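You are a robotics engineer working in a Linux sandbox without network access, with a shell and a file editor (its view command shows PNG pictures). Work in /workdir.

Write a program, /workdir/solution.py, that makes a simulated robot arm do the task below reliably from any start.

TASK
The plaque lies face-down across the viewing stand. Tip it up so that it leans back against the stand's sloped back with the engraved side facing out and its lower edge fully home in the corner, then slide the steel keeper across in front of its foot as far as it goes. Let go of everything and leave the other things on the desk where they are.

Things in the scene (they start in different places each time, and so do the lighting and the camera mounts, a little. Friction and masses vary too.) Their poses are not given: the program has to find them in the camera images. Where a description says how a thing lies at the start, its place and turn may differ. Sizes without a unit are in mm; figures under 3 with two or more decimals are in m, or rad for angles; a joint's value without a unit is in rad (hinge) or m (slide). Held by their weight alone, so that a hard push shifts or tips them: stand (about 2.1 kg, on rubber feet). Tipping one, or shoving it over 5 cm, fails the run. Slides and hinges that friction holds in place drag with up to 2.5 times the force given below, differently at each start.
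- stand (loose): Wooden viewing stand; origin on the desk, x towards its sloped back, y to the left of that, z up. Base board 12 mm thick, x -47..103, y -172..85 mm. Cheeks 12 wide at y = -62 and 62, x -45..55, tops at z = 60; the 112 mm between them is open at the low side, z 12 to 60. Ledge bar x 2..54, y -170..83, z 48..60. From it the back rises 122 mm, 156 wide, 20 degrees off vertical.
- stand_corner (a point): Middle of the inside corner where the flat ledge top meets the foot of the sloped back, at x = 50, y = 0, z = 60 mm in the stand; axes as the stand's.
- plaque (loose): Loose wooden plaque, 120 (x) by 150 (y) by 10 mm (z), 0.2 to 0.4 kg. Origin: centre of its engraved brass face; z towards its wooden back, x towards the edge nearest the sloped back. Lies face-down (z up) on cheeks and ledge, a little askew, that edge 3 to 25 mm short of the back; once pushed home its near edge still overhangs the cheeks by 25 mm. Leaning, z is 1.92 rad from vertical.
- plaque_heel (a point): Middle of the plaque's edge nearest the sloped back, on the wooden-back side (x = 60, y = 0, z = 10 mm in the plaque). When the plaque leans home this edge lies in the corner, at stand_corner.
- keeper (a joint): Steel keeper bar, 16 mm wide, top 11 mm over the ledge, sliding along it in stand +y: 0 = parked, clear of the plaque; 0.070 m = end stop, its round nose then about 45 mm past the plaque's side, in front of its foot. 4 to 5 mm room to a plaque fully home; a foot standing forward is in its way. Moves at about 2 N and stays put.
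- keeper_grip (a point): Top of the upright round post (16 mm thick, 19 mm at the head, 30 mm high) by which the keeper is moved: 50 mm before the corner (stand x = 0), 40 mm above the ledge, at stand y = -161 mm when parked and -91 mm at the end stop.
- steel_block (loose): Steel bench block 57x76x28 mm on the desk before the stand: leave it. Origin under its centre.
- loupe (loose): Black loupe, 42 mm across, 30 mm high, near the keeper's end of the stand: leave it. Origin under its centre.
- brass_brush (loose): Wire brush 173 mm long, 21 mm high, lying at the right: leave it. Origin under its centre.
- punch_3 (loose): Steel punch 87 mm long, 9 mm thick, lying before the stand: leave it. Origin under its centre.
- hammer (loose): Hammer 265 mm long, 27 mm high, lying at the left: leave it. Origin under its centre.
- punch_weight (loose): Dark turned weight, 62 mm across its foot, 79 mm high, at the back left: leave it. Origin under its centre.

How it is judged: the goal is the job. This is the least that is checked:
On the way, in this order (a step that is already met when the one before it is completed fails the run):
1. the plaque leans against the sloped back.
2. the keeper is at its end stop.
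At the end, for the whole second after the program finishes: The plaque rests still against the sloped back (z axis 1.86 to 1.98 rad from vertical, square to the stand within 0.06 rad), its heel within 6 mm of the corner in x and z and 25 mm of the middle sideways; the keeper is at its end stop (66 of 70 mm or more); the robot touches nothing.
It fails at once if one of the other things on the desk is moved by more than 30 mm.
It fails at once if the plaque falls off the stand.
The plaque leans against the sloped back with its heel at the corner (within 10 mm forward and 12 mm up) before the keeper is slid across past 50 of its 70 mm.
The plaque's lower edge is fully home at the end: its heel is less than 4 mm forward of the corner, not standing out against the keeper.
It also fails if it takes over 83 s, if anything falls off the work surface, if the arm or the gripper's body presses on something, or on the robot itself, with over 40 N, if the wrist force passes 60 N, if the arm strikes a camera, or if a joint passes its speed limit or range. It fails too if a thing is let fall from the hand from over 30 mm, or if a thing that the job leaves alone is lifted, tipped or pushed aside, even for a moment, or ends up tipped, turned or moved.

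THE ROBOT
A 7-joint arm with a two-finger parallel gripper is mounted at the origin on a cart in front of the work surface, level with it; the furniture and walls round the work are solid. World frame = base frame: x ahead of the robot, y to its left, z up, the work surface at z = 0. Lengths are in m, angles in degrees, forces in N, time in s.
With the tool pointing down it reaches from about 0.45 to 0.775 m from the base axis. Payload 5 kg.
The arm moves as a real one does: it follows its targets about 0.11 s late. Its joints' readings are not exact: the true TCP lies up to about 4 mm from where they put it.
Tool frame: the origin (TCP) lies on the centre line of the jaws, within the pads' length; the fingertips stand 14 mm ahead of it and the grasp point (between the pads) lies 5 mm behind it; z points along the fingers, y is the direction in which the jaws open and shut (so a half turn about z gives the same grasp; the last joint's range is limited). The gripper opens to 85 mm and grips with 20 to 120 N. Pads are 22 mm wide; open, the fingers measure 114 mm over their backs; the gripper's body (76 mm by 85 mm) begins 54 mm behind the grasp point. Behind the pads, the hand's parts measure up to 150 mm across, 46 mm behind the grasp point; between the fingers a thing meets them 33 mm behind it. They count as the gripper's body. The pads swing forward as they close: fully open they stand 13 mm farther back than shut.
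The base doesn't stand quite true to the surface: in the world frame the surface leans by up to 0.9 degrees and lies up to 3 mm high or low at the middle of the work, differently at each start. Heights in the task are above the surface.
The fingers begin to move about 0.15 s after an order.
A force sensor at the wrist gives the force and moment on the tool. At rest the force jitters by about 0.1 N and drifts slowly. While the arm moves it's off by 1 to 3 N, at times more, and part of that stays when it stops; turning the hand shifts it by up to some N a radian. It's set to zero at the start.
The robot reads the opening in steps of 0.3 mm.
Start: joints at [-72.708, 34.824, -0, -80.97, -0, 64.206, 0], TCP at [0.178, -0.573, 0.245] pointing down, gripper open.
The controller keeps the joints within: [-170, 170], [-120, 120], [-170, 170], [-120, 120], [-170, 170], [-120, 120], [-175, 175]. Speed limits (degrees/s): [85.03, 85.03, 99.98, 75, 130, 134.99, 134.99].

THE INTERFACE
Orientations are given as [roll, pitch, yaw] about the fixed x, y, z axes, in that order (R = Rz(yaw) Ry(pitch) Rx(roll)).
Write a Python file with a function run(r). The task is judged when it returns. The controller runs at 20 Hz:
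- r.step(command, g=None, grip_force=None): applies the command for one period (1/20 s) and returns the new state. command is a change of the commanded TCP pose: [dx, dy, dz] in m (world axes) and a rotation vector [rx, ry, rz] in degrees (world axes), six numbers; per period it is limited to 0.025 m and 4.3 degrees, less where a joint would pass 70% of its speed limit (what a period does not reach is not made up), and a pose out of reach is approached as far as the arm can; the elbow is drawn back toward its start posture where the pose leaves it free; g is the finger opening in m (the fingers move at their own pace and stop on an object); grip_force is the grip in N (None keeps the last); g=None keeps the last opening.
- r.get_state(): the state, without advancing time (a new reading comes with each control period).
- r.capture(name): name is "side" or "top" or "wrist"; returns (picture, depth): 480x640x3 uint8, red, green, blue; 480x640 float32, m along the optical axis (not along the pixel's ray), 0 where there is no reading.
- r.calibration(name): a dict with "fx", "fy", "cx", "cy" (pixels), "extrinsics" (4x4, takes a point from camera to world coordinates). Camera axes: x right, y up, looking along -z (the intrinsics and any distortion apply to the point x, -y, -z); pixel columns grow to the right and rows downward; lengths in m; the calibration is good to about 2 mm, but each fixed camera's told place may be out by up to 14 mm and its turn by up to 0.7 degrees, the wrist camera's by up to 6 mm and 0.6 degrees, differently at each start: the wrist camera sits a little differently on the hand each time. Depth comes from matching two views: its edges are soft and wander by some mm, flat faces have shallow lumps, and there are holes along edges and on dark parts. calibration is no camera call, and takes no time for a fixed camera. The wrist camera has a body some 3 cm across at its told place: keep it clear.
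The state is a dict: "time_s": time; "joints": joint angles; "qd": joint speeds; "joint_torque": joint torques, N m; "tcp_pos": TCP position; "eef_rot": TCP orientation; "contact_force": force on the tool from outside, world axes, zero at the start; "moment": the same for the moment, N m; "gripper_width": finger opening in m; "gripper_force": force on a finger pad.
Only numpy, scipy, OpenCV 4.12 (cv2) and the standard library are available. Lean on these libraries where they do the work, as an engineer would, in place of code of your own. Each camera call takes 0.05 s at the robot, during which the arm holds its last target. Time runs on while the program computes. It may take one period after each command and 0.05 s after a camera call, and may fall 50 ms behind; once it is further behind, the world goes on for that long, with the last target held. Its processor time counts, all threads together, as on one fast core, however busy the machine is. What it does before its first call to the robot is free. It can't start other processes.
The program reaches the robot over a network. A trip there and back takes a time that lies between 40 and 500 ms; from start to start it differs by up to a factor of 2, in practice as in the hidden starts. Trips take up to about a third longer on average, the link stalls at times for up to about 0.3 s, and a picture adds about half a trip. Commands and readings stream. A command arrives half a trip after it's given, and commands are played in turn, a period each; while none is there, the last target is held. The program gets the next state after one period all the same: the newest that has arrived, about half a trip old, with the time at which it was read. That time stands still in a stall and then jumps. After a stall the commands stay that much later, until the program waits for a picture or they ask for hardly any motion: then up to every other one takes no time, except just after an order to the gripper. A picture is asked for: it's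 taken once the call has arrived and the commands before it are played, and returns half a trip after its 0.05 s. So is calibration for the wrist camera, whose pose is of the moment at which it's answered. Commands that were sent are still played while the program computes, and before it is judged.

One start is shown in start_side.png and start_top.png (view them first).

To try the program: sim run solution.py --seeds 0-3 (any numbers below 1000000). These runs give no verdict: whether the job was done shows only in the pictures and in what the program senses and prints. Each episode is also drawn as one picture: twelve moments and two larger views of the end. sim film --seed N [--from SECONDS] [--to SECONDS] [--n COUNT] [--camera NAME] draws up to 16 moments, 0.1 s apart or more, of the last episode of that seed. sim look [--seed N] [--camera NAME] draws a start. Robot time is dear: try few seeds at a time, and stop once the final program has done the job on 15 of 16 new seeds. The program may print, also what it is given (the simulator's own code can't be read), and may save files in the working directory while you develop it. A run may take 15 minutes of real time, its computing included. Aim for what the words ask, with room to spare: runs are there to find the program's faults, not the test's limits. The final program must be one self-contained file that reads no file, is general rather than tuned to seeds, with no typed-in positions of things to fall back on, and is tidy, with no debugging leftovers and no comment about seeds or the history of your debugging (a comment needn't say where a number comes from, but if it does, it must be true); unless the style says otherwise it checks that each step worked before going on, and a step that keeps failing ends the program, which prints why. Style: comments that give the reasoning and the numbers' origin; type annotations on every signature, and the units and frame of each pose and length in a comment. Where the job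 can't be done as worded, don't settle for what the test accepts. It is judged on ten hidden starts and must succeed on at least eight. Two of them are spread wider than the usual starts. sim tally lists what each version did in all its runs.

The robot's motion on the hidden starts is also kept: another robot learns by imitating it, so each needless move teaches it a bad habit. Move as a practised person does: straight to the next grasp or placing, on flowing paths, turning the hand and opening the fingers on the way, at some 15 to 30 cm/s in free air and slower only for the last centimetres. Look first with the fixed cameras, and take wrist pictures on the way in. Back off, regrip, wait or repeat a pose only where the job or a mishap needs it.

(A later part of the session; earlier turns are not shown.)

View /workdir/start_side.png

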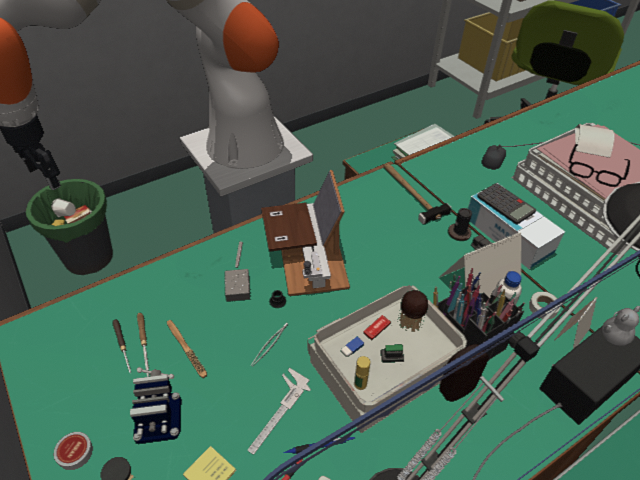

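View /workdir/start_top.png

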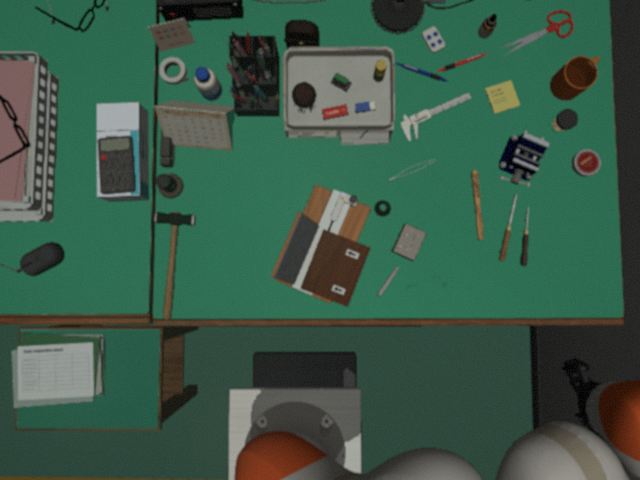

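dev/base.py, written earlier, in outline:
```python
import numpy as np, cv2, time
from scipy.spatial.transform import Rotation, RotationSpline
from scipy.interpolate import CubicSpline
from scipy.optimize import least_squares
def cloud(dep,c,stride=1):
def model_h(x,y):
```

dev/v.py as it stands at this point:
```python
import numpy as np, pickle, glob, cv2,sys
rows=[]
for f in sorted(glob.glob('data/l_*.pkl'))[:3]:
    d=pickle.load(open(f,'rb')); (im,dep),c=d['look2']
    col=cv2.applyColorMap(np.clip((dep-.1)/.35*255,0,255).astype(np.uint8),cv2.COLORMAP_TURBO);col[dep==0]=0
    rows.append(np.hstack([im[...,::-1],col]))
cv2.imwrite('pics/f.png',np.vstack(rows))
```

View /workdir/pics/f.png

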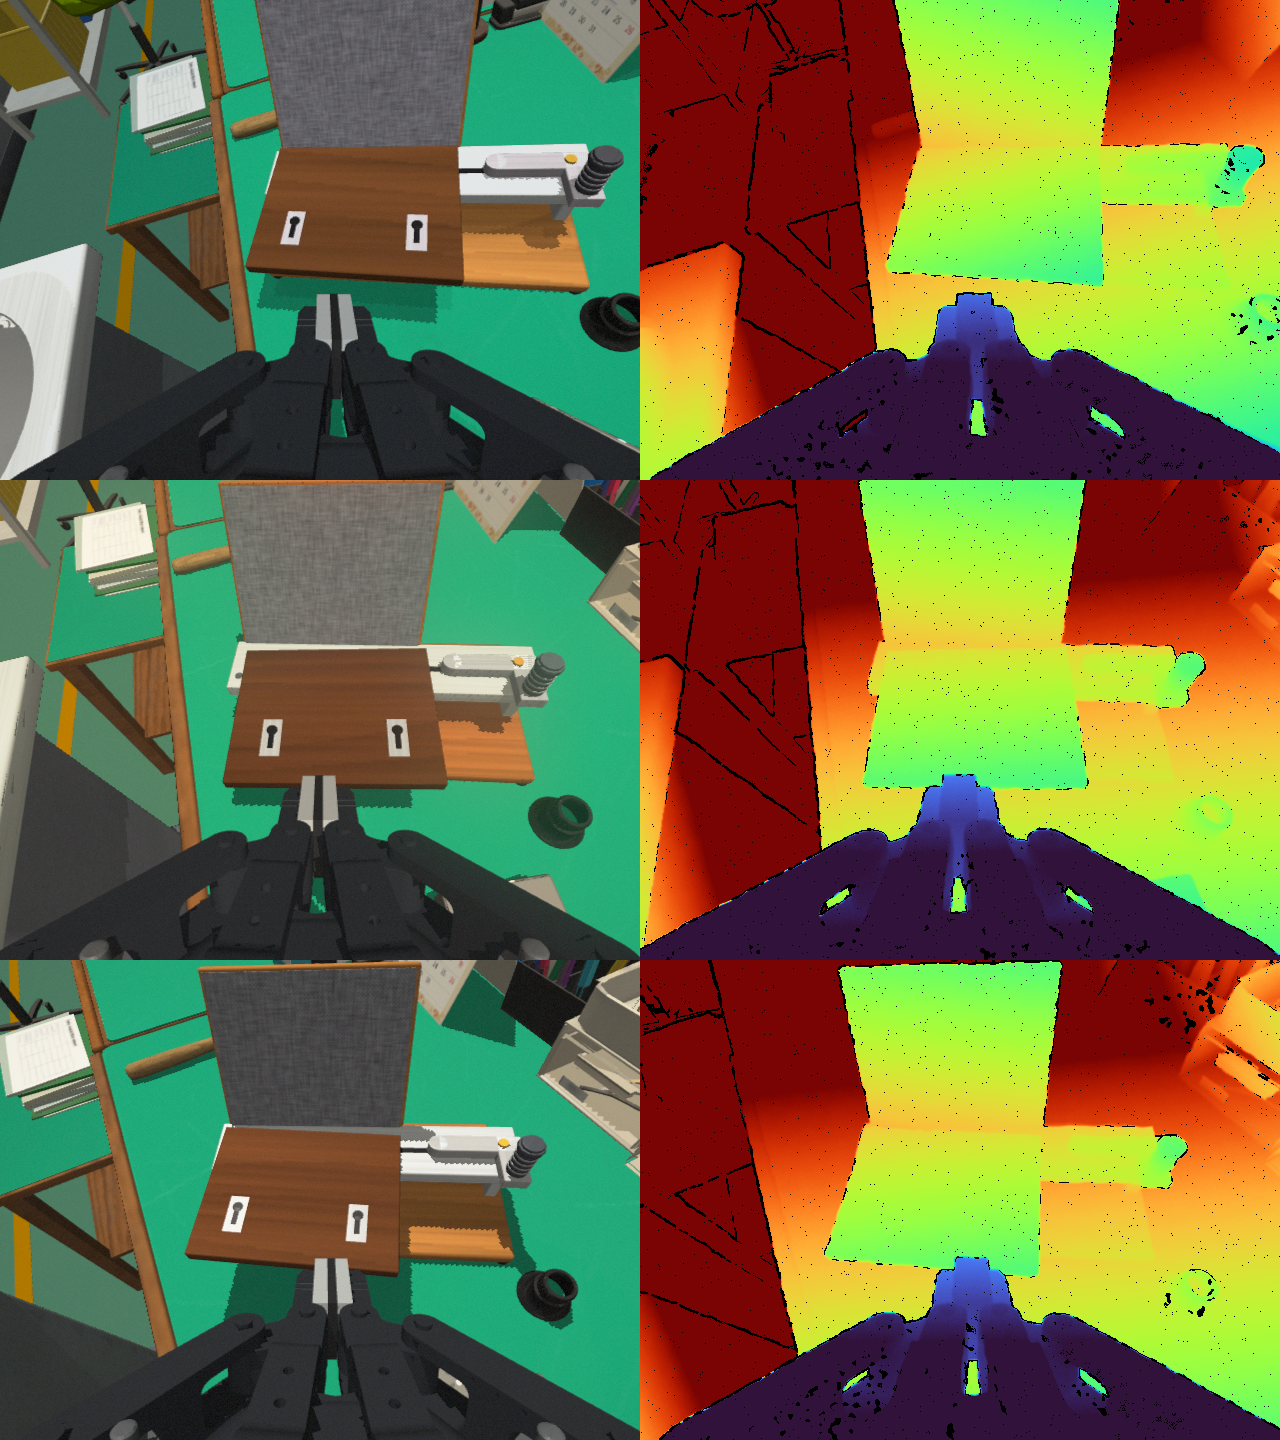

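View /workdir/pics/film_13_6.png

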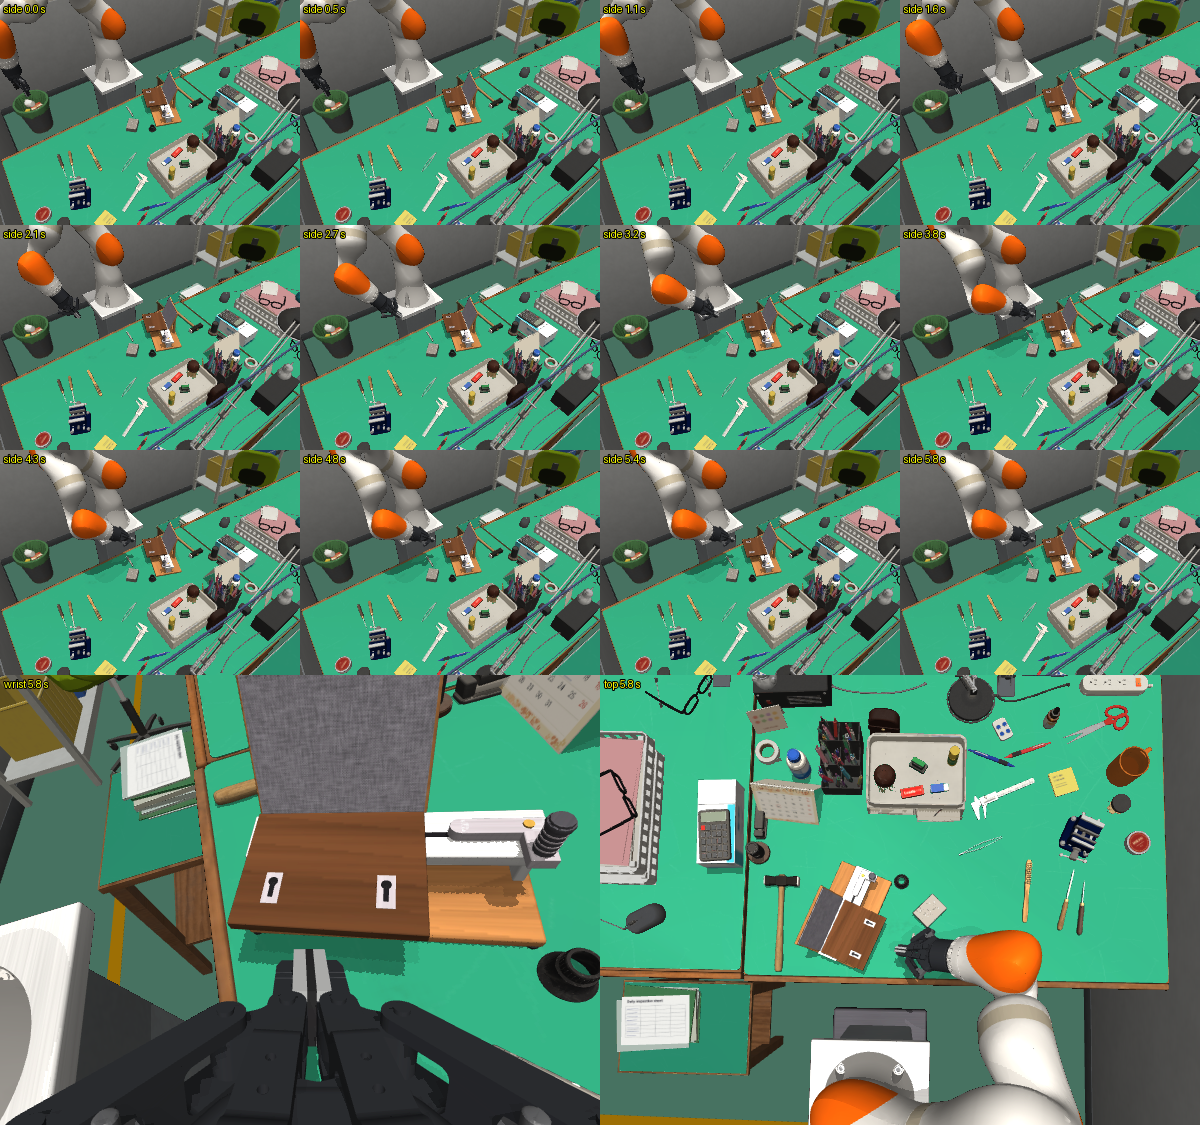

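```bash
cd /workdir; cat > dev/fine.py <<'E'
import numpy as np, pickle, glob, cv2,sys
sys.path.insert(0,'dev')
from base import *
np.set_printoptions(precision=2,suppress=True)
def plane(Q,its=3):
    for i in range(its):
        c=Q.mean(0); n=np.linalg.eigh(np.cov(Q.T))[1][:,0]; e=(Q-c)@n; Q=Q[abs(e)<2.5*e.std()]
    return c,n*np.sign(n[2]),e.std()
def scat(Q,i,j,o,sc,sh=(400,600)):
    A=np.zeros(sh); b=((Q[:,i]-o[0])*sc).astype(int); a=sh[0]-1-((Q[:,j]-o[1])*sc).astype(int); m=(a>=0)&(a<sh[0])&(b>=0)&(b<sh[1]); np.add.at(A,(a[m],b[m]),1)
    A=np.repeat(np.clip(60*np.sqrt(A)+80*(A>0),0,255).astype(np.uint8)[...,None],3,2)
    for k in range(-300,300,10):
        b=int((k-o[0])*sc); a=sh[0]-1-int((k-o[1])*sc); v=255 if k==0 else 130 if k%50==0 else 60
        if 0<=b<sh[1]:A[:,b,2]=np.maximum(A[:,b,2],v)
        if 0<=a<sh[0]:A[a,:,2]=np.maximum(A[a,:,2],v)
    return A
if __name__=="__main__":
  rows=[]
  for f in sorted(glob.glob('data/l_*.pkl')):
    d=pickle.load(open(f,'rb')); yaw,xy,co=d['coarse']
    for key,sk in(('look','s2'),('look2','s3')):
        (im,dep),c=d[key]; s=d[sk]
        P=cloud(dep,c); T=Rotation.from_euler('xyz',s['eef_rot'],degrees=True).inv().apply(P-s['tcp_pos'])*1000
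        R=Rotation.from_euler('z',yaw).as_matrix(); o=np.r_[xy,0]
        for it in range(3):
            Q=(P-o)@R*1000; x,y,z=Q.T; tol=(30,6,4)[it]
            c1,n1,e1=plane(Q[(x>-55)&(x<10)&(abs(y)<50)&(abs(z-70)<min(tol,15))])
            mb=(z>85)&(z<160)&(abs(x-50-(z-60)*.364)<tol)
            c2,n2,e2=plane(Q[mb&(abs(y)<55)])
            ey=np.cross(n2,n1)*-1; ey/=np.linalg.norm(ey); ey*=np.sign(ey[1]); ex=np.cross(ey,n1); dR=np.c_[ex,ey,n1]
            a=c1@dR;b=c2@dR; oz=a[2]-70; ox=b[0]-50-(b[2]-oz-60)*.364
            lo,hi=np.percentile((Q[mb&(abs(y)<120)]@dR)[:,1],[2,98])
            o=o+R@dR@np.array([ox,(lo+hi)/2,oz])/1000; R=R@dR
        Q=(P-o)@R*1000; x,y,z=Q.T
        mp=(abs(x)<20)&(abs(y+161)<25)&(z>96)&(z<110)
        md=(x>-120)&(x<100)&(y<-90)&(y>-260)&(abs(z)<5)
        cd,nd,_=plane(Q[md])
        print(f,o*1000,Rotation.from_matrix(R).as_euler('xyz',degrees=True),'ang',np.degrees(np.arccos(n1@n2)).round(2),'w',((hi-lo)/.96).round(1),'e',e1.round(2),e2.round(2),'post',np.median(Q[mp],0),'desk',cd[2].round(1),np.degrees(nd[:2]))
    T=T[(abs(T[:,1])<14)&(abs(T[:,0])<40)&(T[:,2]<40)]
    rows.append(np.hstack([scat(Q[(y>-65)&(y<65)],0,2,(-120,-10),2),scat(Q[z>62],1,0,(-200,-110),2),scat(T,2,0,(-50,-20),7)]))
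  cv2.imwrite('pics/f.png',np.vstack(rows))
E
python3 dev/fine.py
```

View /workdir/pics/f.png

```text
data/l_433_57.pkl [436.26  56.44   5.52] [ 0.13  0.36 69.22] ang 70.17 w 151.0 e 0.57 0.74 post [  -3.15 -152.6   101.57] desk 1.4 [-0.2  -0.02]
data/l_433_57.pkl [436.09  52.59   5.61] [ 0.46  0.48 68.35] ang 69.94 w 150.9 e 0.58 0.75 post [  -3.45 -152.62  101.51] desk 1.5 [-0.11 -0.06]
data/l_439_-32.pkl [440.04 -44.08  -1.63] [ 0.08  0.66 70.82] ang 70.09 w 151.7 e 0.58 0.72 post [  -2.92 -152.06  101.73] desk 1.3 [-0.19 -0.02]
data/l_439_-32.pkl [439.39 -47.68  -1.21] [ 0.55  0.76 69.78] ang 70.09 w 151.4 e 0.57 0.72 post [  -3.72 -151.94  101.81] desk 1.5 [-0.11  0.03]
data/l_481_-15.pkl [468.68 -17.22  -5.53] [-0.35 -0.54 60.59] ang 69.86 w 151.4 e 0.58 0.72 post [  -3.42 -156.11  101.75] desk 1.3 [-0.01 -0.05]
data/l_481_-15.pkl [467.66 -20.89  -5.26] [ 0.03 -0.27 59.71] ang 70.0 w 151.2 e 0.58 0.72 post [  -3.14 -156.04  101.63] desk 1.4 [-0.07  0.02]
data/l_493_57.pkl [482.55  48.59   1.24] [-0.04 -0.19 59.13] ang 70.22 w 150.7 e 0.58 0.73 post [  -3.49 -153.15  101.53] desk 1.4 [-0.19 -0.09]
data/l_493_57.pkl [481.88  44.73   1.45] [ 0.25 -0.01 58.39] ang 70.07 w 150.8 e 0.58 0.71 post [  -3.16 -153.5   101.59] desk 1.3 [-0.09 -0.08]
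data/l_499_9.pkl [495.96  28.79  -2.24] [-1.02 -0.17 75.25] ang 69.95 w 151.0 e 0.56 0.76 post [  -3.53 -152.13  101.62] desk 1.7 [-0.03  0.1 ]
data/l_499_9.pkl [495.57  25.53  -1.69] [-0.62 -0.08 74.35] ang 69.97 w 151.2 e 0.57 0.74 post [  -3.88 -152.13  101.73] desk 1.7 [0.01 0.09]
```

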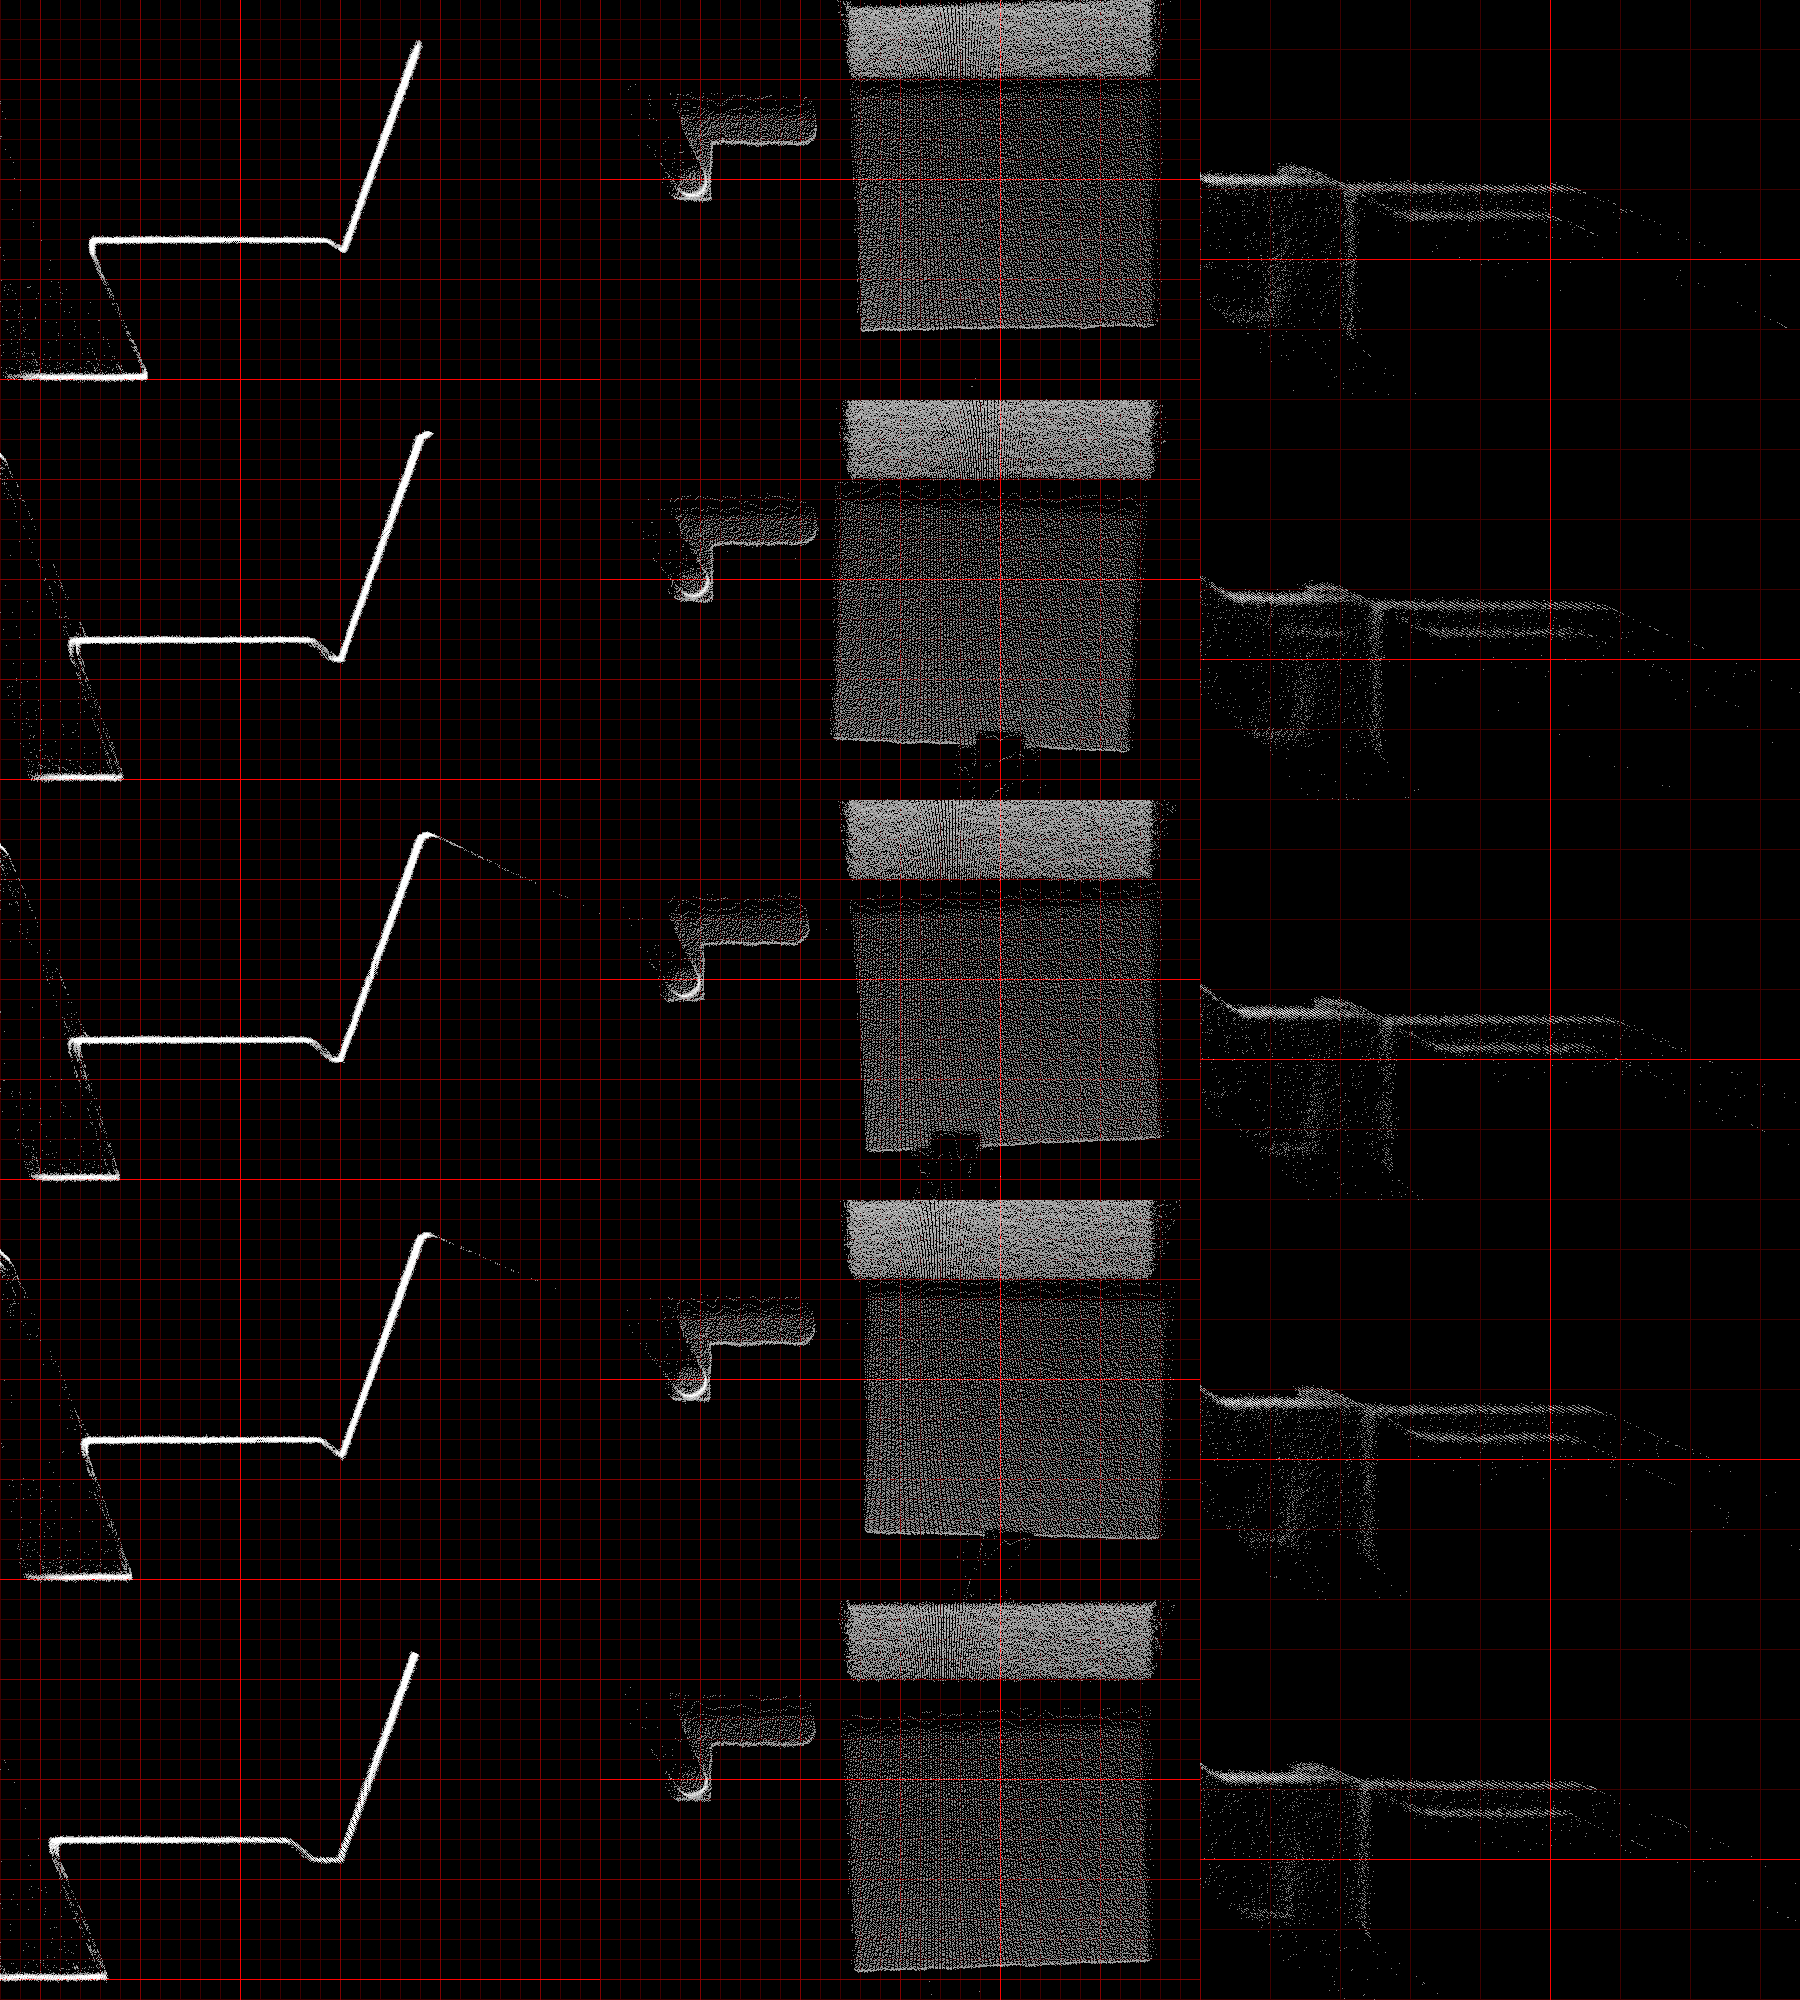

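```bash
cd /workdir; cat > dev/pad.py <<'E'
import sys; sys.path.insert(0,'dev')
from fine import *
ims=[]
for f in sorted(glob.glob('data/l_*.pkl')):
    d=pickle.load(open(f,'rb')); (im,dep),c=d['look2']; s=d['s3']
    Tt=np.eye(4);Tt[:3,:3]=Rotation.from_euler('xyz',s['eef_rot'],degrees=True).as_matrix();Tt[:3,3]=s['tcp_pos']
    X=np.linalg.inv(Tt)@c['extrinsics']; T=cloud(dep,dict(c,extrinsics=X))*1000; x,y,z=T.T
    m=(z>-14)&(z<0)&(abs(y)<20)&(abs(x-11)<11); x0=np.percentile(x[m],75); m&=abs(x-x0)<1.5; x0=np.median(x[m]); lo,hi=np.percentile(y[m],[3,97]); y0=(lo+hi)/2
    m=(abs(y-y0)<3)&(abs(x-x0+11)<7)&(abs(z+24)<12); z0=np.median(z[m])
    # colour tip
    def px(p):
        q=np.linalg.inv(X)@np.r_[np.array(p)/1000,1]; return c['cx']+c['fx']*q[0]/-q[2], c['cy']-c['fy']*q[1]/-q[2]
    print(x0.round(2),y0.round(2),(hi-lo).round(1),z0.round(2),m.sum(),z[m].std().round(2))
    u,v=px((x0,y0,z0+37.5)); u0,v0=int(u)-30,int(v)-15
    A=cv2.resize(im[v0:v0+80,u0:u0+60,::-1],None,fx=6,fy=6,interpolation=cv2.INTER_NEAREST)
    for zz in (0,37.5):
      for yy in (-7.5,7.5):
        u,v=px((x0,y0+yy,z0+zz)); cv2.circle(A,(int((u-u0+.5)*6),int((v-v0+.5)*6)),3,(0,0,255),-1)
    ims.append(A)
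cv2.imwrite('pics/f.png',np.hstack(ims))
E
python3 dev/pad.py
```

View /workdir/pics/f.png

```text
10.22 1.12 12.1 -28.82 492 2.28
7.77 -4.69 12.4 -27.51 680 4.33
5.7 0.09 12.6 -26.97 592 4.58
7.17 1.0 12.5 -27.1 600 3.79
10.66 -0.38 12.0 -27.28 522 3.37
```

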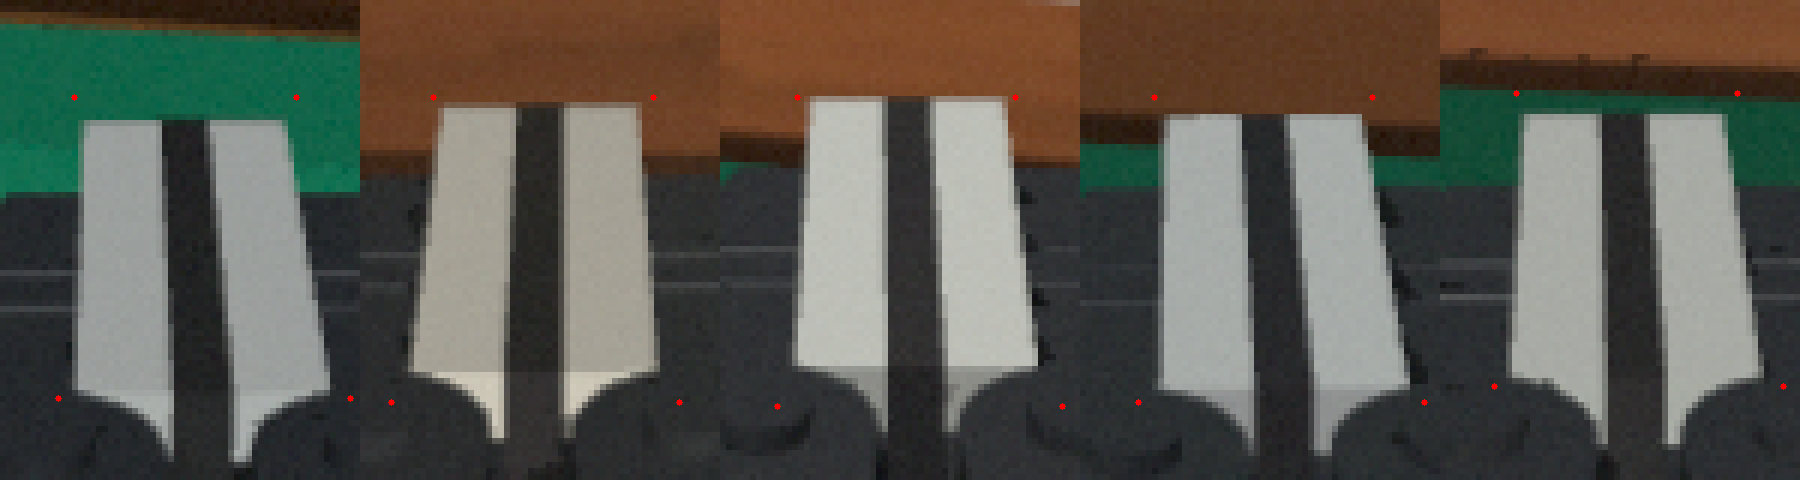

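```bash
cd /workdir; cat > solution.py <<'E'
"""Tip the plaque up against the stand's back, then slide the keeper in front of its foot.

The plaque is too wide to grip, so the shut fingers go under its overhanging edge and swing it
up about its foot. The keeper is gripped by its post and slid until the wrist feels the stop.

Lengths are in m, angles in degrees, forces in N, times in s, unless a comment says otherwise.
Frames: "world" is the robot's base frame; "stand" and "tool" are as in the task description.
"""
from __future__ import annotations

from dataclasses import dataclass
from typing import Any, Callable, NamedTuple, Sequence

import cv2
import numpy as np
from scipy.interpolate import PchipInterpolator
from scipy.spatial.transform import Rotation

# Stand, plaque and keeper, from the task description (m, stand frame).
CORNER_X, LEDGE_Z = 0.050, 0.060
BACK_LEAN = 20.0  # degrees off vertical
BACK_SLOPE = float(np.tan(np.radians(BACK_LEAN)))
PLAQUE_LENGTH, PLAQUE_THICKNESS = 0.120, 0.010
PLAQUE_TOP_Z = LEDGE_Z + PLAQUE_THICKNESS  # while it lies flat
POST_TOP_Z, POST_STOP_Y, POST_HEAD = 0.100, -0.091, 0.019

# The edge of the shut fingertips on the camera's side, which does the lifting (m, tool frame):
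# half the pads' width to the side of the TCP and 14 mm ahead of it.
TIP = np.array([0.011, 0.0, 0.014])
TIP_SEEN_Z = 0.009

# Arm, worked out from the start pose: shoulder (m, world) and the distance from TCP to wrist (m).
SHOULDER = np.array([0.0, 0.0, 0.36])
TCP_TO_WRIST = 0.285
MIN_FOLD = 0.44  # m, shoulder to wrist; the elbow's 120 degree limit is reached at 0.41

PERIOD = 0.05  # s
FAST, NEAR, CREEP = 0.28, 0.08, 0.010  # m/s: free air, last centimetres, feeling for a stop
ACCELERATION = 0.7  # m/s^2
TURN_RATE = 50.0  # degrees/s, well under the wrist joints' limits
BUMP_FORCE = 15.0  # N, far above the plaque's weight (4 N) and the sensor's error (3 N)
ATTEMPTS = 3

# Hand pitch: degrees from pointing down, fingertips towards the stand's back.
HOOK_PITCH = 52.0  # flat enough to carry the plaque, steep enough to clear things on the desk
PUSH_PITCH = 28.0
KEEPER_PITCH = 20.0  # keeps the camera clear of the back
JAWS_ROUND_POST = 0.045  # m, opening that leaves 13 mm on either side of the post's head


class TaskError(Exception):
    """A step failed and cannot be repeated safely."""


@dataclass(frozen=True)
class Frame:
    """A pose in the world frame: origin in m, and rotation from local to world axes."""

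    origin: np.ndarray
    rotation: Rotation

    def to_world(self, points: np.ndarray) -> np.ndarray:
        return points @ self.rotation.as_matrix().T + self.origin

    def to_local(self, points: np.ndarray) -> np.ndarray:
        return (points - self.origin) @ self.rotation.as_matrix()


class Waypoint(NamedTuple):
    """TCP position (m) and orientation in the stand frame, and the speed (m/s) on the way there."""

    position: np.ndarray
    rotation: Rotation
    speed: float


class Lying(NamedTuple):
    """Middle of the near edge of the plaque lying flat (m, stand frame)."""

    edge_x: float
    middle_y: float


class Leaning(NamedTuple):
    """The leaning plaque (m, stand frame)."""

    foot_gap: float  # how far the worse end of the heel stands forward of the corner
    middle_y: float


# ---------------------------------------------------------------------------------- perception


def point_cloud(depth: np.ndarray, calibration: dict[str, Any]) -> np.ndarray:
    """The pixels that have a depth reading, as N x 3 points (m, world)."""
    row, col = np.nonzero(depth)
    d = depth[row, col]
    points = np.column_stack([(col - calibration["cx"]) / calibration["fx"] * d,
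                              (calibration["cy"] - row) / calibration["fy"] * d, -d])
    pose = np.asarray(calibration["extrinsics"])
    return points @ pose[:3, :3].T + pose[:3, 3]


def between(values: np.ndarray, low: float, high: float) -> np.ndarray:
    return (values > low) & (values < high)


def need(points: np.ndarray, count: int, what: str) -> np.ndarray:
    """Pass the points on if there are enough of them to measure the thing they belong to."""
    if len(points) < count:
        raise TaskError(f"cannot see {what}")
    return points


def midrange(values: np.ndarray) -> float:
    """Midway between a face's two edges, ignoring stray points."""
    return float(np.percentile(values, [2, 98]).mean())


def fit_plane(points: np.ndarray, what: str) -> tuple[np.ndarray, np.ndarray]:
    """Centre (m) and upward unit normal of a face, in the points' frame; outliers are trimmed."""
    need(points, 200, what)
    for _ in range(4):
        centre = points.mean(axis=0)
        normal = np.linalg.eigh(np.cov(points.T))[1][:, 0]
        error = (points - centre) @ normal
        points = points[np.abs(error) < 2.5 * error.std()]
    return centre, normal * np.sign(normal[2])


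def off_back(points: np.ndarray) -> np.ndarray:
    """How far points (m, stand frame) lie in front of the sloped back, measured along x."""
    return CORNER_X + (points[..., 2] - LEDGE_Z) * BACK_SLOPE - points[..., 0]


def stand_heights(x: np.ndarray, y: np.ndarray) -> tuple[np.ndarray, np.ndarray]:
    """Height (m) of the stand and lying plaque at x, y (m, stand frame), and where it counts."""
    height = np.zeros(x.shape, np.float32)
    height[between(x, -0.047, 0.103) & between(y, -0.172, 0.085)] = 0.012  # base board
    height[between(x, 0.002, 0.054) & between(y, -0.170, 0.083)] = LEDGE_Z
    height[between(x, -0.084, 0.036) & between(y, -0.075, 0.075)] = PLAQUE_TOP_Z  # midway gap
    back = between(x, CORNER_X, 0.092) & between(y, -0.078, 0.078)
    height[back] = LEDGE_Z + (x[back] - CORNER_X) / BACK_SLOPE
    # A rim of bare desk counts too, except behind the back, which the camera cannot see.
    counts = between(x, -0.110, 0.092) & between(y, -0.190, 0.100)
    return height, counts.astype(np.float32)


def find_stand(points: np.ndarray) -> Frame:
    """The stand's pose to about 2 cm, by matching its shape to the top camera's points (world)."""
    cell, corner, shape = 0.006, np.array([0.1, -0.6]), (160, 200)  # map of all the arm can reach
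    x, y, z = points.T
    points = need(points[between(x, 0.25, 0.9) & between(y, -0.45, 0.45) & between(z, -0.05, 0.25)],
                  5000, "the desk")
    on_desk = np.abs(points[:, 2] - np.median(points[:, 2])) < 0.012
    centre, normal = fit_plane(points[on_desk][::10], "the desk")
    heights = np.zeros(shape, np.float32)
    np.maximum.at(heights, tuple(((points[:, :2] - corner) / cell).astype(int).T),
                  (points - centre) @ normal)

    half = 38  # cells, enough to hold the stand at any turn
    gx, gy = np.mgrid[-half:half + 1, -half:half + 1] * cell
    matches = []
    for yaw in range(0, 360, 5):
        cos, sin = np.cos(np.radians(yaw)), np.sin(np.radians(yaw))
        template, mask = stand_heights(cos * gx + sin * gy, cos * gy - sin * gx)
        cost, _, (col, row), _ = cv2.minMaxLoc(
            cv2.matchTemplate(heights, template, cv2.TM_SQDIFF, mask=mask))
        matches.append((cost / mask.sum(), yaw, row, col))
    cost, yaw, row, col = min(matches)
    if np.sqrt(cost) > 0.026:  # m rms; measured: about 0.015 for the stand, over 0.03 for others
        raise TaskError("cannot find the stand with the plaque lying on it")
    xy = corner + (np.array([row, col]) + half + 0.5) * cell
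    return Frame(np.append(xy, 0.0), Rotation.from_euler("z", yaw, degrees=True))


def refine_stand(points: np.ndarray, stand: Frame) -> Frame:
    """The stand's pose from wrist points (world): the lying plaque gives level and height, the
    sloped back gives the turn and x, and the back's side edges give y."""
    for tolerance in (0.030, 0.008, 0.004):  # m, from the top camera's error down to depth noise
        local = stand.to_local(points)
        x, y, z = local.T
        top, up = fit_plane(local[between(x, -0.055, 0.010) & between(y, -0.045, 0.045)
                                  & (np.abs(z - PLAQUE_TOP_Z) < tolerance)], "the lying plaque")
        back = local[between(z, 0.095, 0.160) & between(y, -0.120, 0.120)
                     & (np.abs(off_back(local)) < tolerance)]
        middle, facing = fit_plane(back[np.abs(back[:, 1]) < 0.050], "the stand's back")
        if abs(np.degrees(np.arcsin(up @ facing)) - BACK_LEAN) > 4.0:
            raise TaskError("the plaque does not lie flat on the stand")
        left = np.cross(facing, up)
        left /= np.linalg.norm(left)
        axes = np.column_stack([np.cross(left, up), left, up])
        dz = top @ up - PLAQUE_TOP_Z
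        shift = np.array([-off_back(middle @ axes - [0.0, 0.0, dz]), midrange(back @ left), dz])
        stand = Frame(stand.to_world(axes @ shift), stand.rotation * Rotation.from_matrix(axes))
    return stand


def camera_error(points: np.ndarray) -> np.ndarray:
    """How far the wrist camera misplaces things (m, tool frame), from its points (tool frame) on
    the side of the shut pads. This takes out the mount's error of up to 6 mm."""
    x, y, z = points.T
    pads = need(points[between(x, 0.0, 0.022) & between(y, -0.02, 0.02) & between(z, -0.014, 0.025)],
                200, "the fingertips")
    side = np.percentile(pads[:, 0], 75)  # the rest of the fingers lies below the pads' side
    pads = pads[np.abs(pads[:, 0] - side) < 0.0012]
    return np.array([np.median(pads[:, 0]) - TIP[0], midrange(pads[:, 1]),
                     np.percentile(pads[:, 2], 99) - TIP_SEEN_Z])


def find_lying(points: np.ndarray) -> Lying | None:
    """The plaque, if it lies flat; points in the stand frame. The keeper, which is as high, lies
    outside the window."""
    x, y, z = points.T
    top = points[between(x, -0.130, 0.0) & between(y, -0.110, 0.110)
                 & (np.abs(z - PLAQUE_TOP_Z) < 0.002)]
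    if len(top) < 2000:
        return None
    middle_y = midrange(top[:, 1])
    # A strip on either side of the fingers, which may hide the middle; the mean cancels the skew.
    strips = [need(top[np.abs(top[:, 1] - middle_y - side) < 0.015], 200, "the plaque's near edge")
              for side in (-0.045, 0.045)]
    return Lying(float(np.mean([np.percentile(strip[:, 0], 1) for strip in strips])), middle_y)


def find_leaning(points: np.ndarray) -> Leaning | None:
    """The plaque, if it leans on the back; points in the stand frame."""
    _, y, z = points.T
    face = points[between(z, 0.085, 0.160) & between(y, -0.110, 0.110)
                  & between(off_back(points), 0.005, 0.040)]
    if len(face) < 1500:
        return None
    centre, normal = fit_plane(face[np.abs(face[:, 1]) < 0.060], "the plaque's face")
    face = face[np.abs((face - centre) @ normal) < 0.003]
    # The top edge rests on the back, so a foot standing forward shows as extra lean. Angles are
    # measured far better than positions between two pictures.
    extra_lean = np.arctan2(normal[2], -normal[0]) - np.radians(BACK_LEAN)  # rad
    skew = np.arctan2(normal[1], -normal[0])  # rad
    if extra_lean < np.radians(-4.0):
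        return None
    gap = PLAQUE_LENGTH * extra_lean / np.cos(np.radians(BACK_LEAN)) + 0.075 * abs(skew)
    print("lean", np.degrees(extra_lean), "skew", np.degrees(skew), "off", off_back(centre) * 1000 - 10.64)  # DEV
    return Leaning(float(gap), midrange(face[:, 1]))


def find_post(points: np.ndarray) -> np.ndarray:
    """Centre of the top of the keeper's post (m, stand frame); points in the stand frame."""
    x, y, z = points.T
    head = need(points[between(x, -0.020, 0.020) & between(y, -0.185, -0.070)
                       & between(z, POST_TOP_Z - 0.004, POST_TOP_Z + 0.008)], 40, "the keeper's post")
    head = head[np.linalg.norm(head - np.median(head, axis=0), axis=1) < POST_HEAD]
    return np.array([midrange(head[:, 0]), midrange(head[:, 1]), POST_TOP_Z])


# -------------------------------------------------------------------------------------- motion


def hand(pitch: float, swing: float = 0.0) -> Rotation:
    """Tool orientation in the stand frame: jaws along y, camera on top, pitched towards the back.
    swing (degrees) takes the wrist towards -y and keeps the pads' side parallel to the plaque's edge."""
    return Rotation.from_euler("YX", [-pitch, 180.0 + swing], degrees=True)


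def tcp_at(x: float, y: float, z: float, rotation: Rotation, speed: float) -> Waypoint:
    """Waypoint with the TCP at x, y, z (m, stand frame)."""
    return Waypoint(np.array([x, y, z]), rotation, speed)


def tip_at(x: float, y: float, z: float, rotation: Rotation, speed: float) -> Waypoint:
    """Waypoint with the fingertips' lifting edge at x, y, z (m, stand frame)."""
    return Waypoint(np.array([x, y, z]) - rotation.apply(TIP), rotation, speed)


def trajectory(path: Sequence[Waypoint]) -> list[tuple[np.ndarray, Rotation]]:
    """One pose per period along a smooth curve through the waypoints, from rest to rest."""
    first = path[0].rotation
    knots = np.array([np.append(w.position, (w.rotation * first.inv()).as_rotvec(degrees=True))
                      for w in path])
    along = np.append(0.0, np.cumsum(np.linalg.norm(np.diff(knots[:, :3], axis=0), axis=1) + 1e-5))
    curve = PchipInterpolator(along, knots)  # does not overshoot between waypoints

    s, ds = np.linspace(0.0, along[-1], 300, retstep=True)
    speed = np.array([w.speed for w in path])[np.searchsorted(along, s)]
    speed = np.minimum(speed, TURN_RATE / (np.linalg.norm(curve(s, 1)[:, 3:], axis=1) + 1e-9))
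    speed = np.minimum(speed, np.sqrt(2.0 * ACCELERATION
                                      / (np.linalg.norm(curve(s, 2)[:, :3], axis=1) + 1e-9)))
    speed[[0, -1]] = 0.0
    # No point may be passed faster than the acceleration allows from or to any other.
    speed = np.sqrt((speed ** 2 + 2.0 * ACCELERATION * np.abs(s[:, None] - s)).min(axis=1))
    times = np.append(0.0, np.cumsum(2.0 * ds / (speed[1:] + speed[:-1])))
    ticks = np.linspace(0.0, times[-1], int(times[-1] / PERIOD) + 2)[1:]
    return [(pose[:3], Rotation.from_rotvec(pose[3:], degrees=True) * first)
            for pose in curve(np.interp(ticks, times, s))]


class Robot:
    """The arm, commanded and observed in the stand frame."""

    def __init__(self, link: Any, stand: Frame) -> None:
        self.link = link
        self.stand = stand
        self.state = link.get_state()
        self.target = self.tool()  # commanded TCP pose (world)
        self.camera_error: np.ndarray | None = None  # m, tool frame

    def tool(self) -> Frame:
        """Measured TCP pose (world)."""
        return Frame(np.array(self.state["tcp_pos"]),
                     Rotation.from_euler("xyz", self.state["eef_rot"], degrees=True))

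    def position(self) -> np.ndarray:
        """Measured TCP position (m, stand frame)."""
        return self.stand.to_local(self.tool().origin)

    def force(self) -> np.ndarray:
        """Force on the tool (N, stand axes)."""
        return self.stand.rotation.inv().apply(self.state["contact_force"])

    def here(self) -> Waypoint:
        """Commanded TCP pose (stand frame)."""
        return Waypoint(self.stand.to_local(self.target.origin),
                        self.stand.rotation.inv() * self.target.rotation, FAST)

    def step(self, target: Frame, opening: float | None = None) -> None:
        """Command a TCP pose (world) and finger opening (m) for one period, with the least grip."""
        turn = (target.rotation * self.target.rotation.inv()).as_rotvec(degrees=True)
        self.state = self.link.step(np.append(target.origin - self.target.origin, turn), opening, 20.0)
        self.target = target

    def follow(self, path: Sequence[Waypoint], opening: float | None = None,
               stop: Callable[[], bool] | None = None) -> bool:
        """Move through the waypoints. Returns True if stop() cut the move short. With a stop
        condition the arm holds still while the link stalls, so that it never pushes blind."""
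        for position, rotation in trajectory([self.here(), *path]):
            before = self.state["time_s"]
            self.step(Frame(self.stand.to_world(position), self.stand.rotation * rotation), opening)
            if stop is not None and stop():
                return True
        return False

    def travel(self, path: Sequence[Waypoint], opening: float | None = None) -> None:
        """Move through the waypoints, expecting nothing heavier than the plaque in the way."""
        rest = self.force()
        if self.follow(path, opening, lambda: np.linalg.norm(self.force() - rest) > BUMP_FORCE):
            raise TaskError("the hand ran into something")

    def settle(self) -> None:
        """Let the lagging arm catch up with its target."""
        for _ in range(20):
            if np.linalg.norm(self.tool().origin - self.target.origin) < 0.0012:
                return
            self.step(self.target)
        # Part of a command was not reached and is not made up: go on from where the arm is.
        self.target = self.tool()

    def look(self) -> np.ndarray:
        """Wrist camera points (m, world). The fingers must be shut for the first picture."""
        self.settle()
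        _, depth = self.link.capture("wrist")
        points = point_cloud(depth, self.link.calibration("wrist"))
        self.state = self.link.get_state()
        tool = self.tool()
        if self.camera_error is None:
            self.camera_error = camera_error(tool.to_local(points))
        return points - tool.rotation.apply(self.camera_error)

    def wait_for_fingers(self, opening: float, done: Callable[[float], bool]) -> bool:
        """Order an opening (m) and hold still, up to 2 s, until done(width in m) holds."""
        for _ in range(40):
            self.step(self.target, opening)
            if done(self.state["gripper_width"]):
                return True
        return False


# ---------------------------------------------------------------------------------------- task


def tipping_path(plaque: Lying, swing: float) -> list[Waypoint]:
    """Under the plaque's near edge, up and forward until its foot is in the corner, and over."""
    x, y = plaque.edge_x, plaque.middle_y
    hook = hand(HOOK_PITCH, swing)
    # With the tip 15 mm under the edge, the pads' sloping side meets it at a tip height of 48 mm.
    path = [tip_at(x - 0.016, y, 0.066, hook, FAST),
            tip_at(x + 0.001, y, 0.045, hook, 0.12),
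            tip_at(x + 0.015, y, 0.046, hook, NEAR),
            # The edge rides on the pads, and the foot slides along the ledge. Here the plaque is
            # 15 degrees up and the hand 6 mm past where the foot is home; the pads slip that much.
            tip_at(-0.045, y, 0.077, hook, NEAR)]
    # From about 38 degrees the tip bears on the face. It creeps towards the foot all the way, so
    # that its friction keeps the foot in the corner. The plaque passes its balance at 95 degrees
    # and meets the back at 110: the hand stops in between.
    for angle, radius, pitch, speed in ((38.0, 0.094, HOOK_PITCH, 0.12), (55.0, 0.091, 46.0, 0.15),
                                        (72.0, 0.088, 39.0, 0.15), (88.0, 0.086, 33.0, 0.12),
                                        (104.0, 0.084, PUSH_PITCH, 0.06)):
        sin, cos = np.sin(np.radians(angle)), np.cos(np.radians(angle))
        # The face's lower edge moves out of the corner as the heel slides down the back.
        foot_x = CORNER_X - PLAQUE_THICKNESS * (sin - BACK_SLOPE * max(cos, 0.0))
        foot_z = LEDGE_Z - PLAQUE_THICKNESS * min(cos, 0.0)
        path.append(tip_at(foot_x - radius * cos, y, foot_z + radius * sin, hand(pitch, swing), speed))
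    return path


def choose_swing(stand: Frame) -> float:
    """The least swing (degrees) that keeps the elbow off its limit: the stand can be so near the
    robot that the wrist of a pitched hand has to be held out to the side."""
    def fold(swing: float) -> float:
        wrists = np.array([w.position - w.rotation.apply([0.0, 0.0, TCP_TO_WRIST])
                           for w in tipping_path(Lying(CORNER_X - PLAQUE_LENGTH, 0.0), swing)])
        return float(np.linalg.norm(stand.to_world(wrists) - SHOULDER, axis=1).min())

    swings = np.arange(0.0, 41.0, 4.0)
    return float(next((s for s in swings if fold(s) > MIN_FOLD), max(swings, key=fold)))


def run(r: Any) -> None:
    _, depth = r.capture("top")
    robot = Robot(r, find_stand(point_cloud(depth, r.calibration("top"))))
    swing = choose_swing(robot.stand)
    robot.travel([tcp_at(-0.150, -0.030, 0.150, hand(48.0, swing), FAST)], 0.0)
    points = robot.look()
    robot.stand = refine_stand(points[::2], robot.stand)
    local = robot.stand.to_local(points)
    lying = find_lying(local)
    post = find_post(local)
    print(swing, robot.stand.origin, robot.stand.rotation.as_euler("xyz", degrees=True), robot.camera_error, lying, post)
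    robot.travel(tipping_path(lying, swing))
    robot.travel([tcp_at(-0.025, post[1] + 0.020, 0.150, hand(PUSH_PITCH), FAST)], JAWS_ROUND_POST)
    local = robot.stand.to_local(robot.look())
    print(find_leaning(local))
    try: print(find_post(local))
    except TaskError as e: print(e)
    grip = hand(KEEPER_PITCH)
    robot.travel([tcp_at(0.0, post[1] + 0.002, 0.125, grip, FAST), tcp_at(0.0, post[1] + 0.002, 0.098, grip, NEAR)])
    print(robot.wait_for_fingers(0.0, lambda w: w < POST_HEAD + 0.002), robot.state["gripper_width"])
    rest = robot.force()
    print(robot.follow([tcp_at(0.0, POST_STOP_Y - 0.007, 0.098, grip, NEAR), tcp_at(0.0, POST_STOP_Y + 0.007, 0.098, grip, CREEP)],
                 None, lambda: rest[1] - robot.force()[1] > 10.0))
    robot.wait_for_fingers(JAWS_ROUND_POST, lambda w: w > POST_HEAD + 0.008)
    robot.travel([tcp_at(0.0, POST_STOP_Y, 0.125, grip, 0.15), tcp_at(-0.03, POST_STOP_Y, 0.170, grip, FAST)])
    local = robot.stand.to_local(robot.look())
    print(find_leaning(local))
    print(find_post(local))
E
cat > dev/wrap.py <<'E'

import pickle as _pk
_run = run
class _Log:
    def __init__(s, r): s.r=r; s.steps=[]; s.pics=[]
    def step(s,c,g=None,f=None):
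        st=s.r.step(c,g,f); s.steps.append((np.array(c),g,st,_R[0].stand if _R else None)); return st
    def get_state(s): return s.r.get_state()
    def capture(s,n):
        p=s.r.capture(n); s.pics.append([n,p]); return p
    def calibration(s,n):
        c=s.r.calibration(n); s.pics[-1]+=[c,s.r.get_state()]; return c
_R=[]
_init=Robot.__init__
def _i(self,*a): _init(self,*a); _R.append(self)
Robot.__init__=_i
def run(r):
    l=_Log(r)
    try: _run(l)
    finally:
        o=_R[0].stand.origin if _R else np.zeros(3)
        name='/workdir/data/r_%d_%d.pkl'%(o[0]*1000,o[1]*1000); print(name)
        _pk.dump(dict(steps=[(c,g,st,(f.origin,f.rotation.as_matrix())) for c,g,st,f in l.steps],pics=l.pics,err=_R[0].camera_error if _R else None),open(name,'wb'))
E
cat > dev/go.sh <<'E'
cd /workdir; cat solution.py $2 dev/wrap.py > dev/logged.py; sim run dev/logged.py --seeds $1
E
cat > dev/tr.py <<'E'
import pickle,sys,numpy as np
np.set_printoptions(precision=1,suppress=True,linewidth=200,floatmode='fixed')
d=pickle.load(open(sys.argv[1],'rb')); t0,t1,k=float(sys.argv[2]),float(sys.argv[3]),int(sys.argv[4])
p=np.array(d['pics'][0][3]['tcp_pos']); o,R=d['steps'][-1][3]
for i,(c,g,s,_) in enumerate(d['steps']):
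    p=p+c[:3]
    if t0<s['time_s']<t1 and i%k==0: print('%.2f'%s['time_s'],(p-o)@R*1000,(s['tcp_pos']-o)@R*1000,'F',s['contact_force']@R,'w %.1f %.0f'%(s['gripper_width']*1000,s['gripper_force']),s['joints'].round().astype(int))
E
python3 - <<'E'
import solution as S,pickle,glob,numpy as np
np.set_printoptions(precision=4,suppress=True)
for f in sorted(glob.glob('data/l_*')):
    d=pickle.load(open(f,'rb')); st=S.find_stand(S.point_cloud(d['top'][0][1],d['top'][1])); s=d['s3']
    P=S.point_cloud(d['look2'][0][1],d['look2'][1]); T=S.Frame(s['tcp_pos'],S.Rotation.from_euler('xyz',s['eef_rot'],degrees=True))
    st2=S.refine_stand(P,st); L=st2.to_local(P)
    print(S.choose_swing(st),st2.origin,S.camera_error(T.to_local(P)),S.find_lying(L),S.find_post(L))
E
bash dev/go.sh 0-0
```

```text
16.0 [0.4362 0.0527 0.0056] [-0.0008  0.0011 -0.0047] Lying(edge_x=-0.07399055896087577, middle_y=0.0024032249577437964) [-0.0013 -0.1535  0.1   ]
4.0 [ 0.4394 -0.0477 -0.0012] [-0.0033 -0.0047 -0.0003] Lying(edge_x=-0.0823841149898891, middle_y=-0.008146989685655831) [-0.0014 -0.1529  0.1   ]
4.0 [ 0.4678 -0.0209 -0.0053] [-0.0053  0.0001  0.0012] Lying(edge_x=-0.08210204189827439, middle_y=0.0047264723019359925) [-0.0011 -0.1576  0.1   ]
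12.0 [0.4821 0.0447 0.0014] [-0.0038  0.001  -0.0017] Lying(edge_x=-0.07759282067097852, middle_y=0.006724124393349552) [-0.0016 -0.1541  0.1   ]
0.0 [ 0.4955  0.0256 -0.0017] [-0.0004 -0.0004 -0.0027] Lying(edge_x=-0.0927795362627721, middle_y=-0.00044612722790318693) [-0.0017 -0.1534  0.1   ]
seed 0: ran (14.04 s, 0.28 s of it while the program computed)
  peaks (forces smoothed over 0.04 s; joint_speed as a share of its limit): {'wrist_N': 9.86, 'joint_speed': 0.62}
  printed:
    12.0 [0.48228141 0.04854029 0.00356031] [ 2.32319937e-01 -2.15656137e-02  5.84937738e+01] [-0.00389094  0.00105993 -0.00124559] Lying(edge_x=-0.07747215302646512, middle_y=0.006552064233457736) [-0.00074976 -0.15441081  0.1       ]
    lean -0.11971384230391362 skew 0.12903721423666553 off 2.5171165164780085
    Leaning(foot_gap=-9.790993655074657e-05, middle_y=-0.011790551765831069)
    [-0.00215702 -0.1574349   0.1       ]
    True 0.01722
    False
    lean -0.10860699349351416 skew 0.6756045547977241 off 2.168389988089377
    Leaning(foot_gap=0.0006423000806207458, middle_y=0.008311648840636853)
    [-0.00225931 -0.08499853  0.1       ]
    /workdir/data/r_482_48.pkl
seed 0 drawn, picture: /workdir/pics/film_14_0.png
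1 run
```

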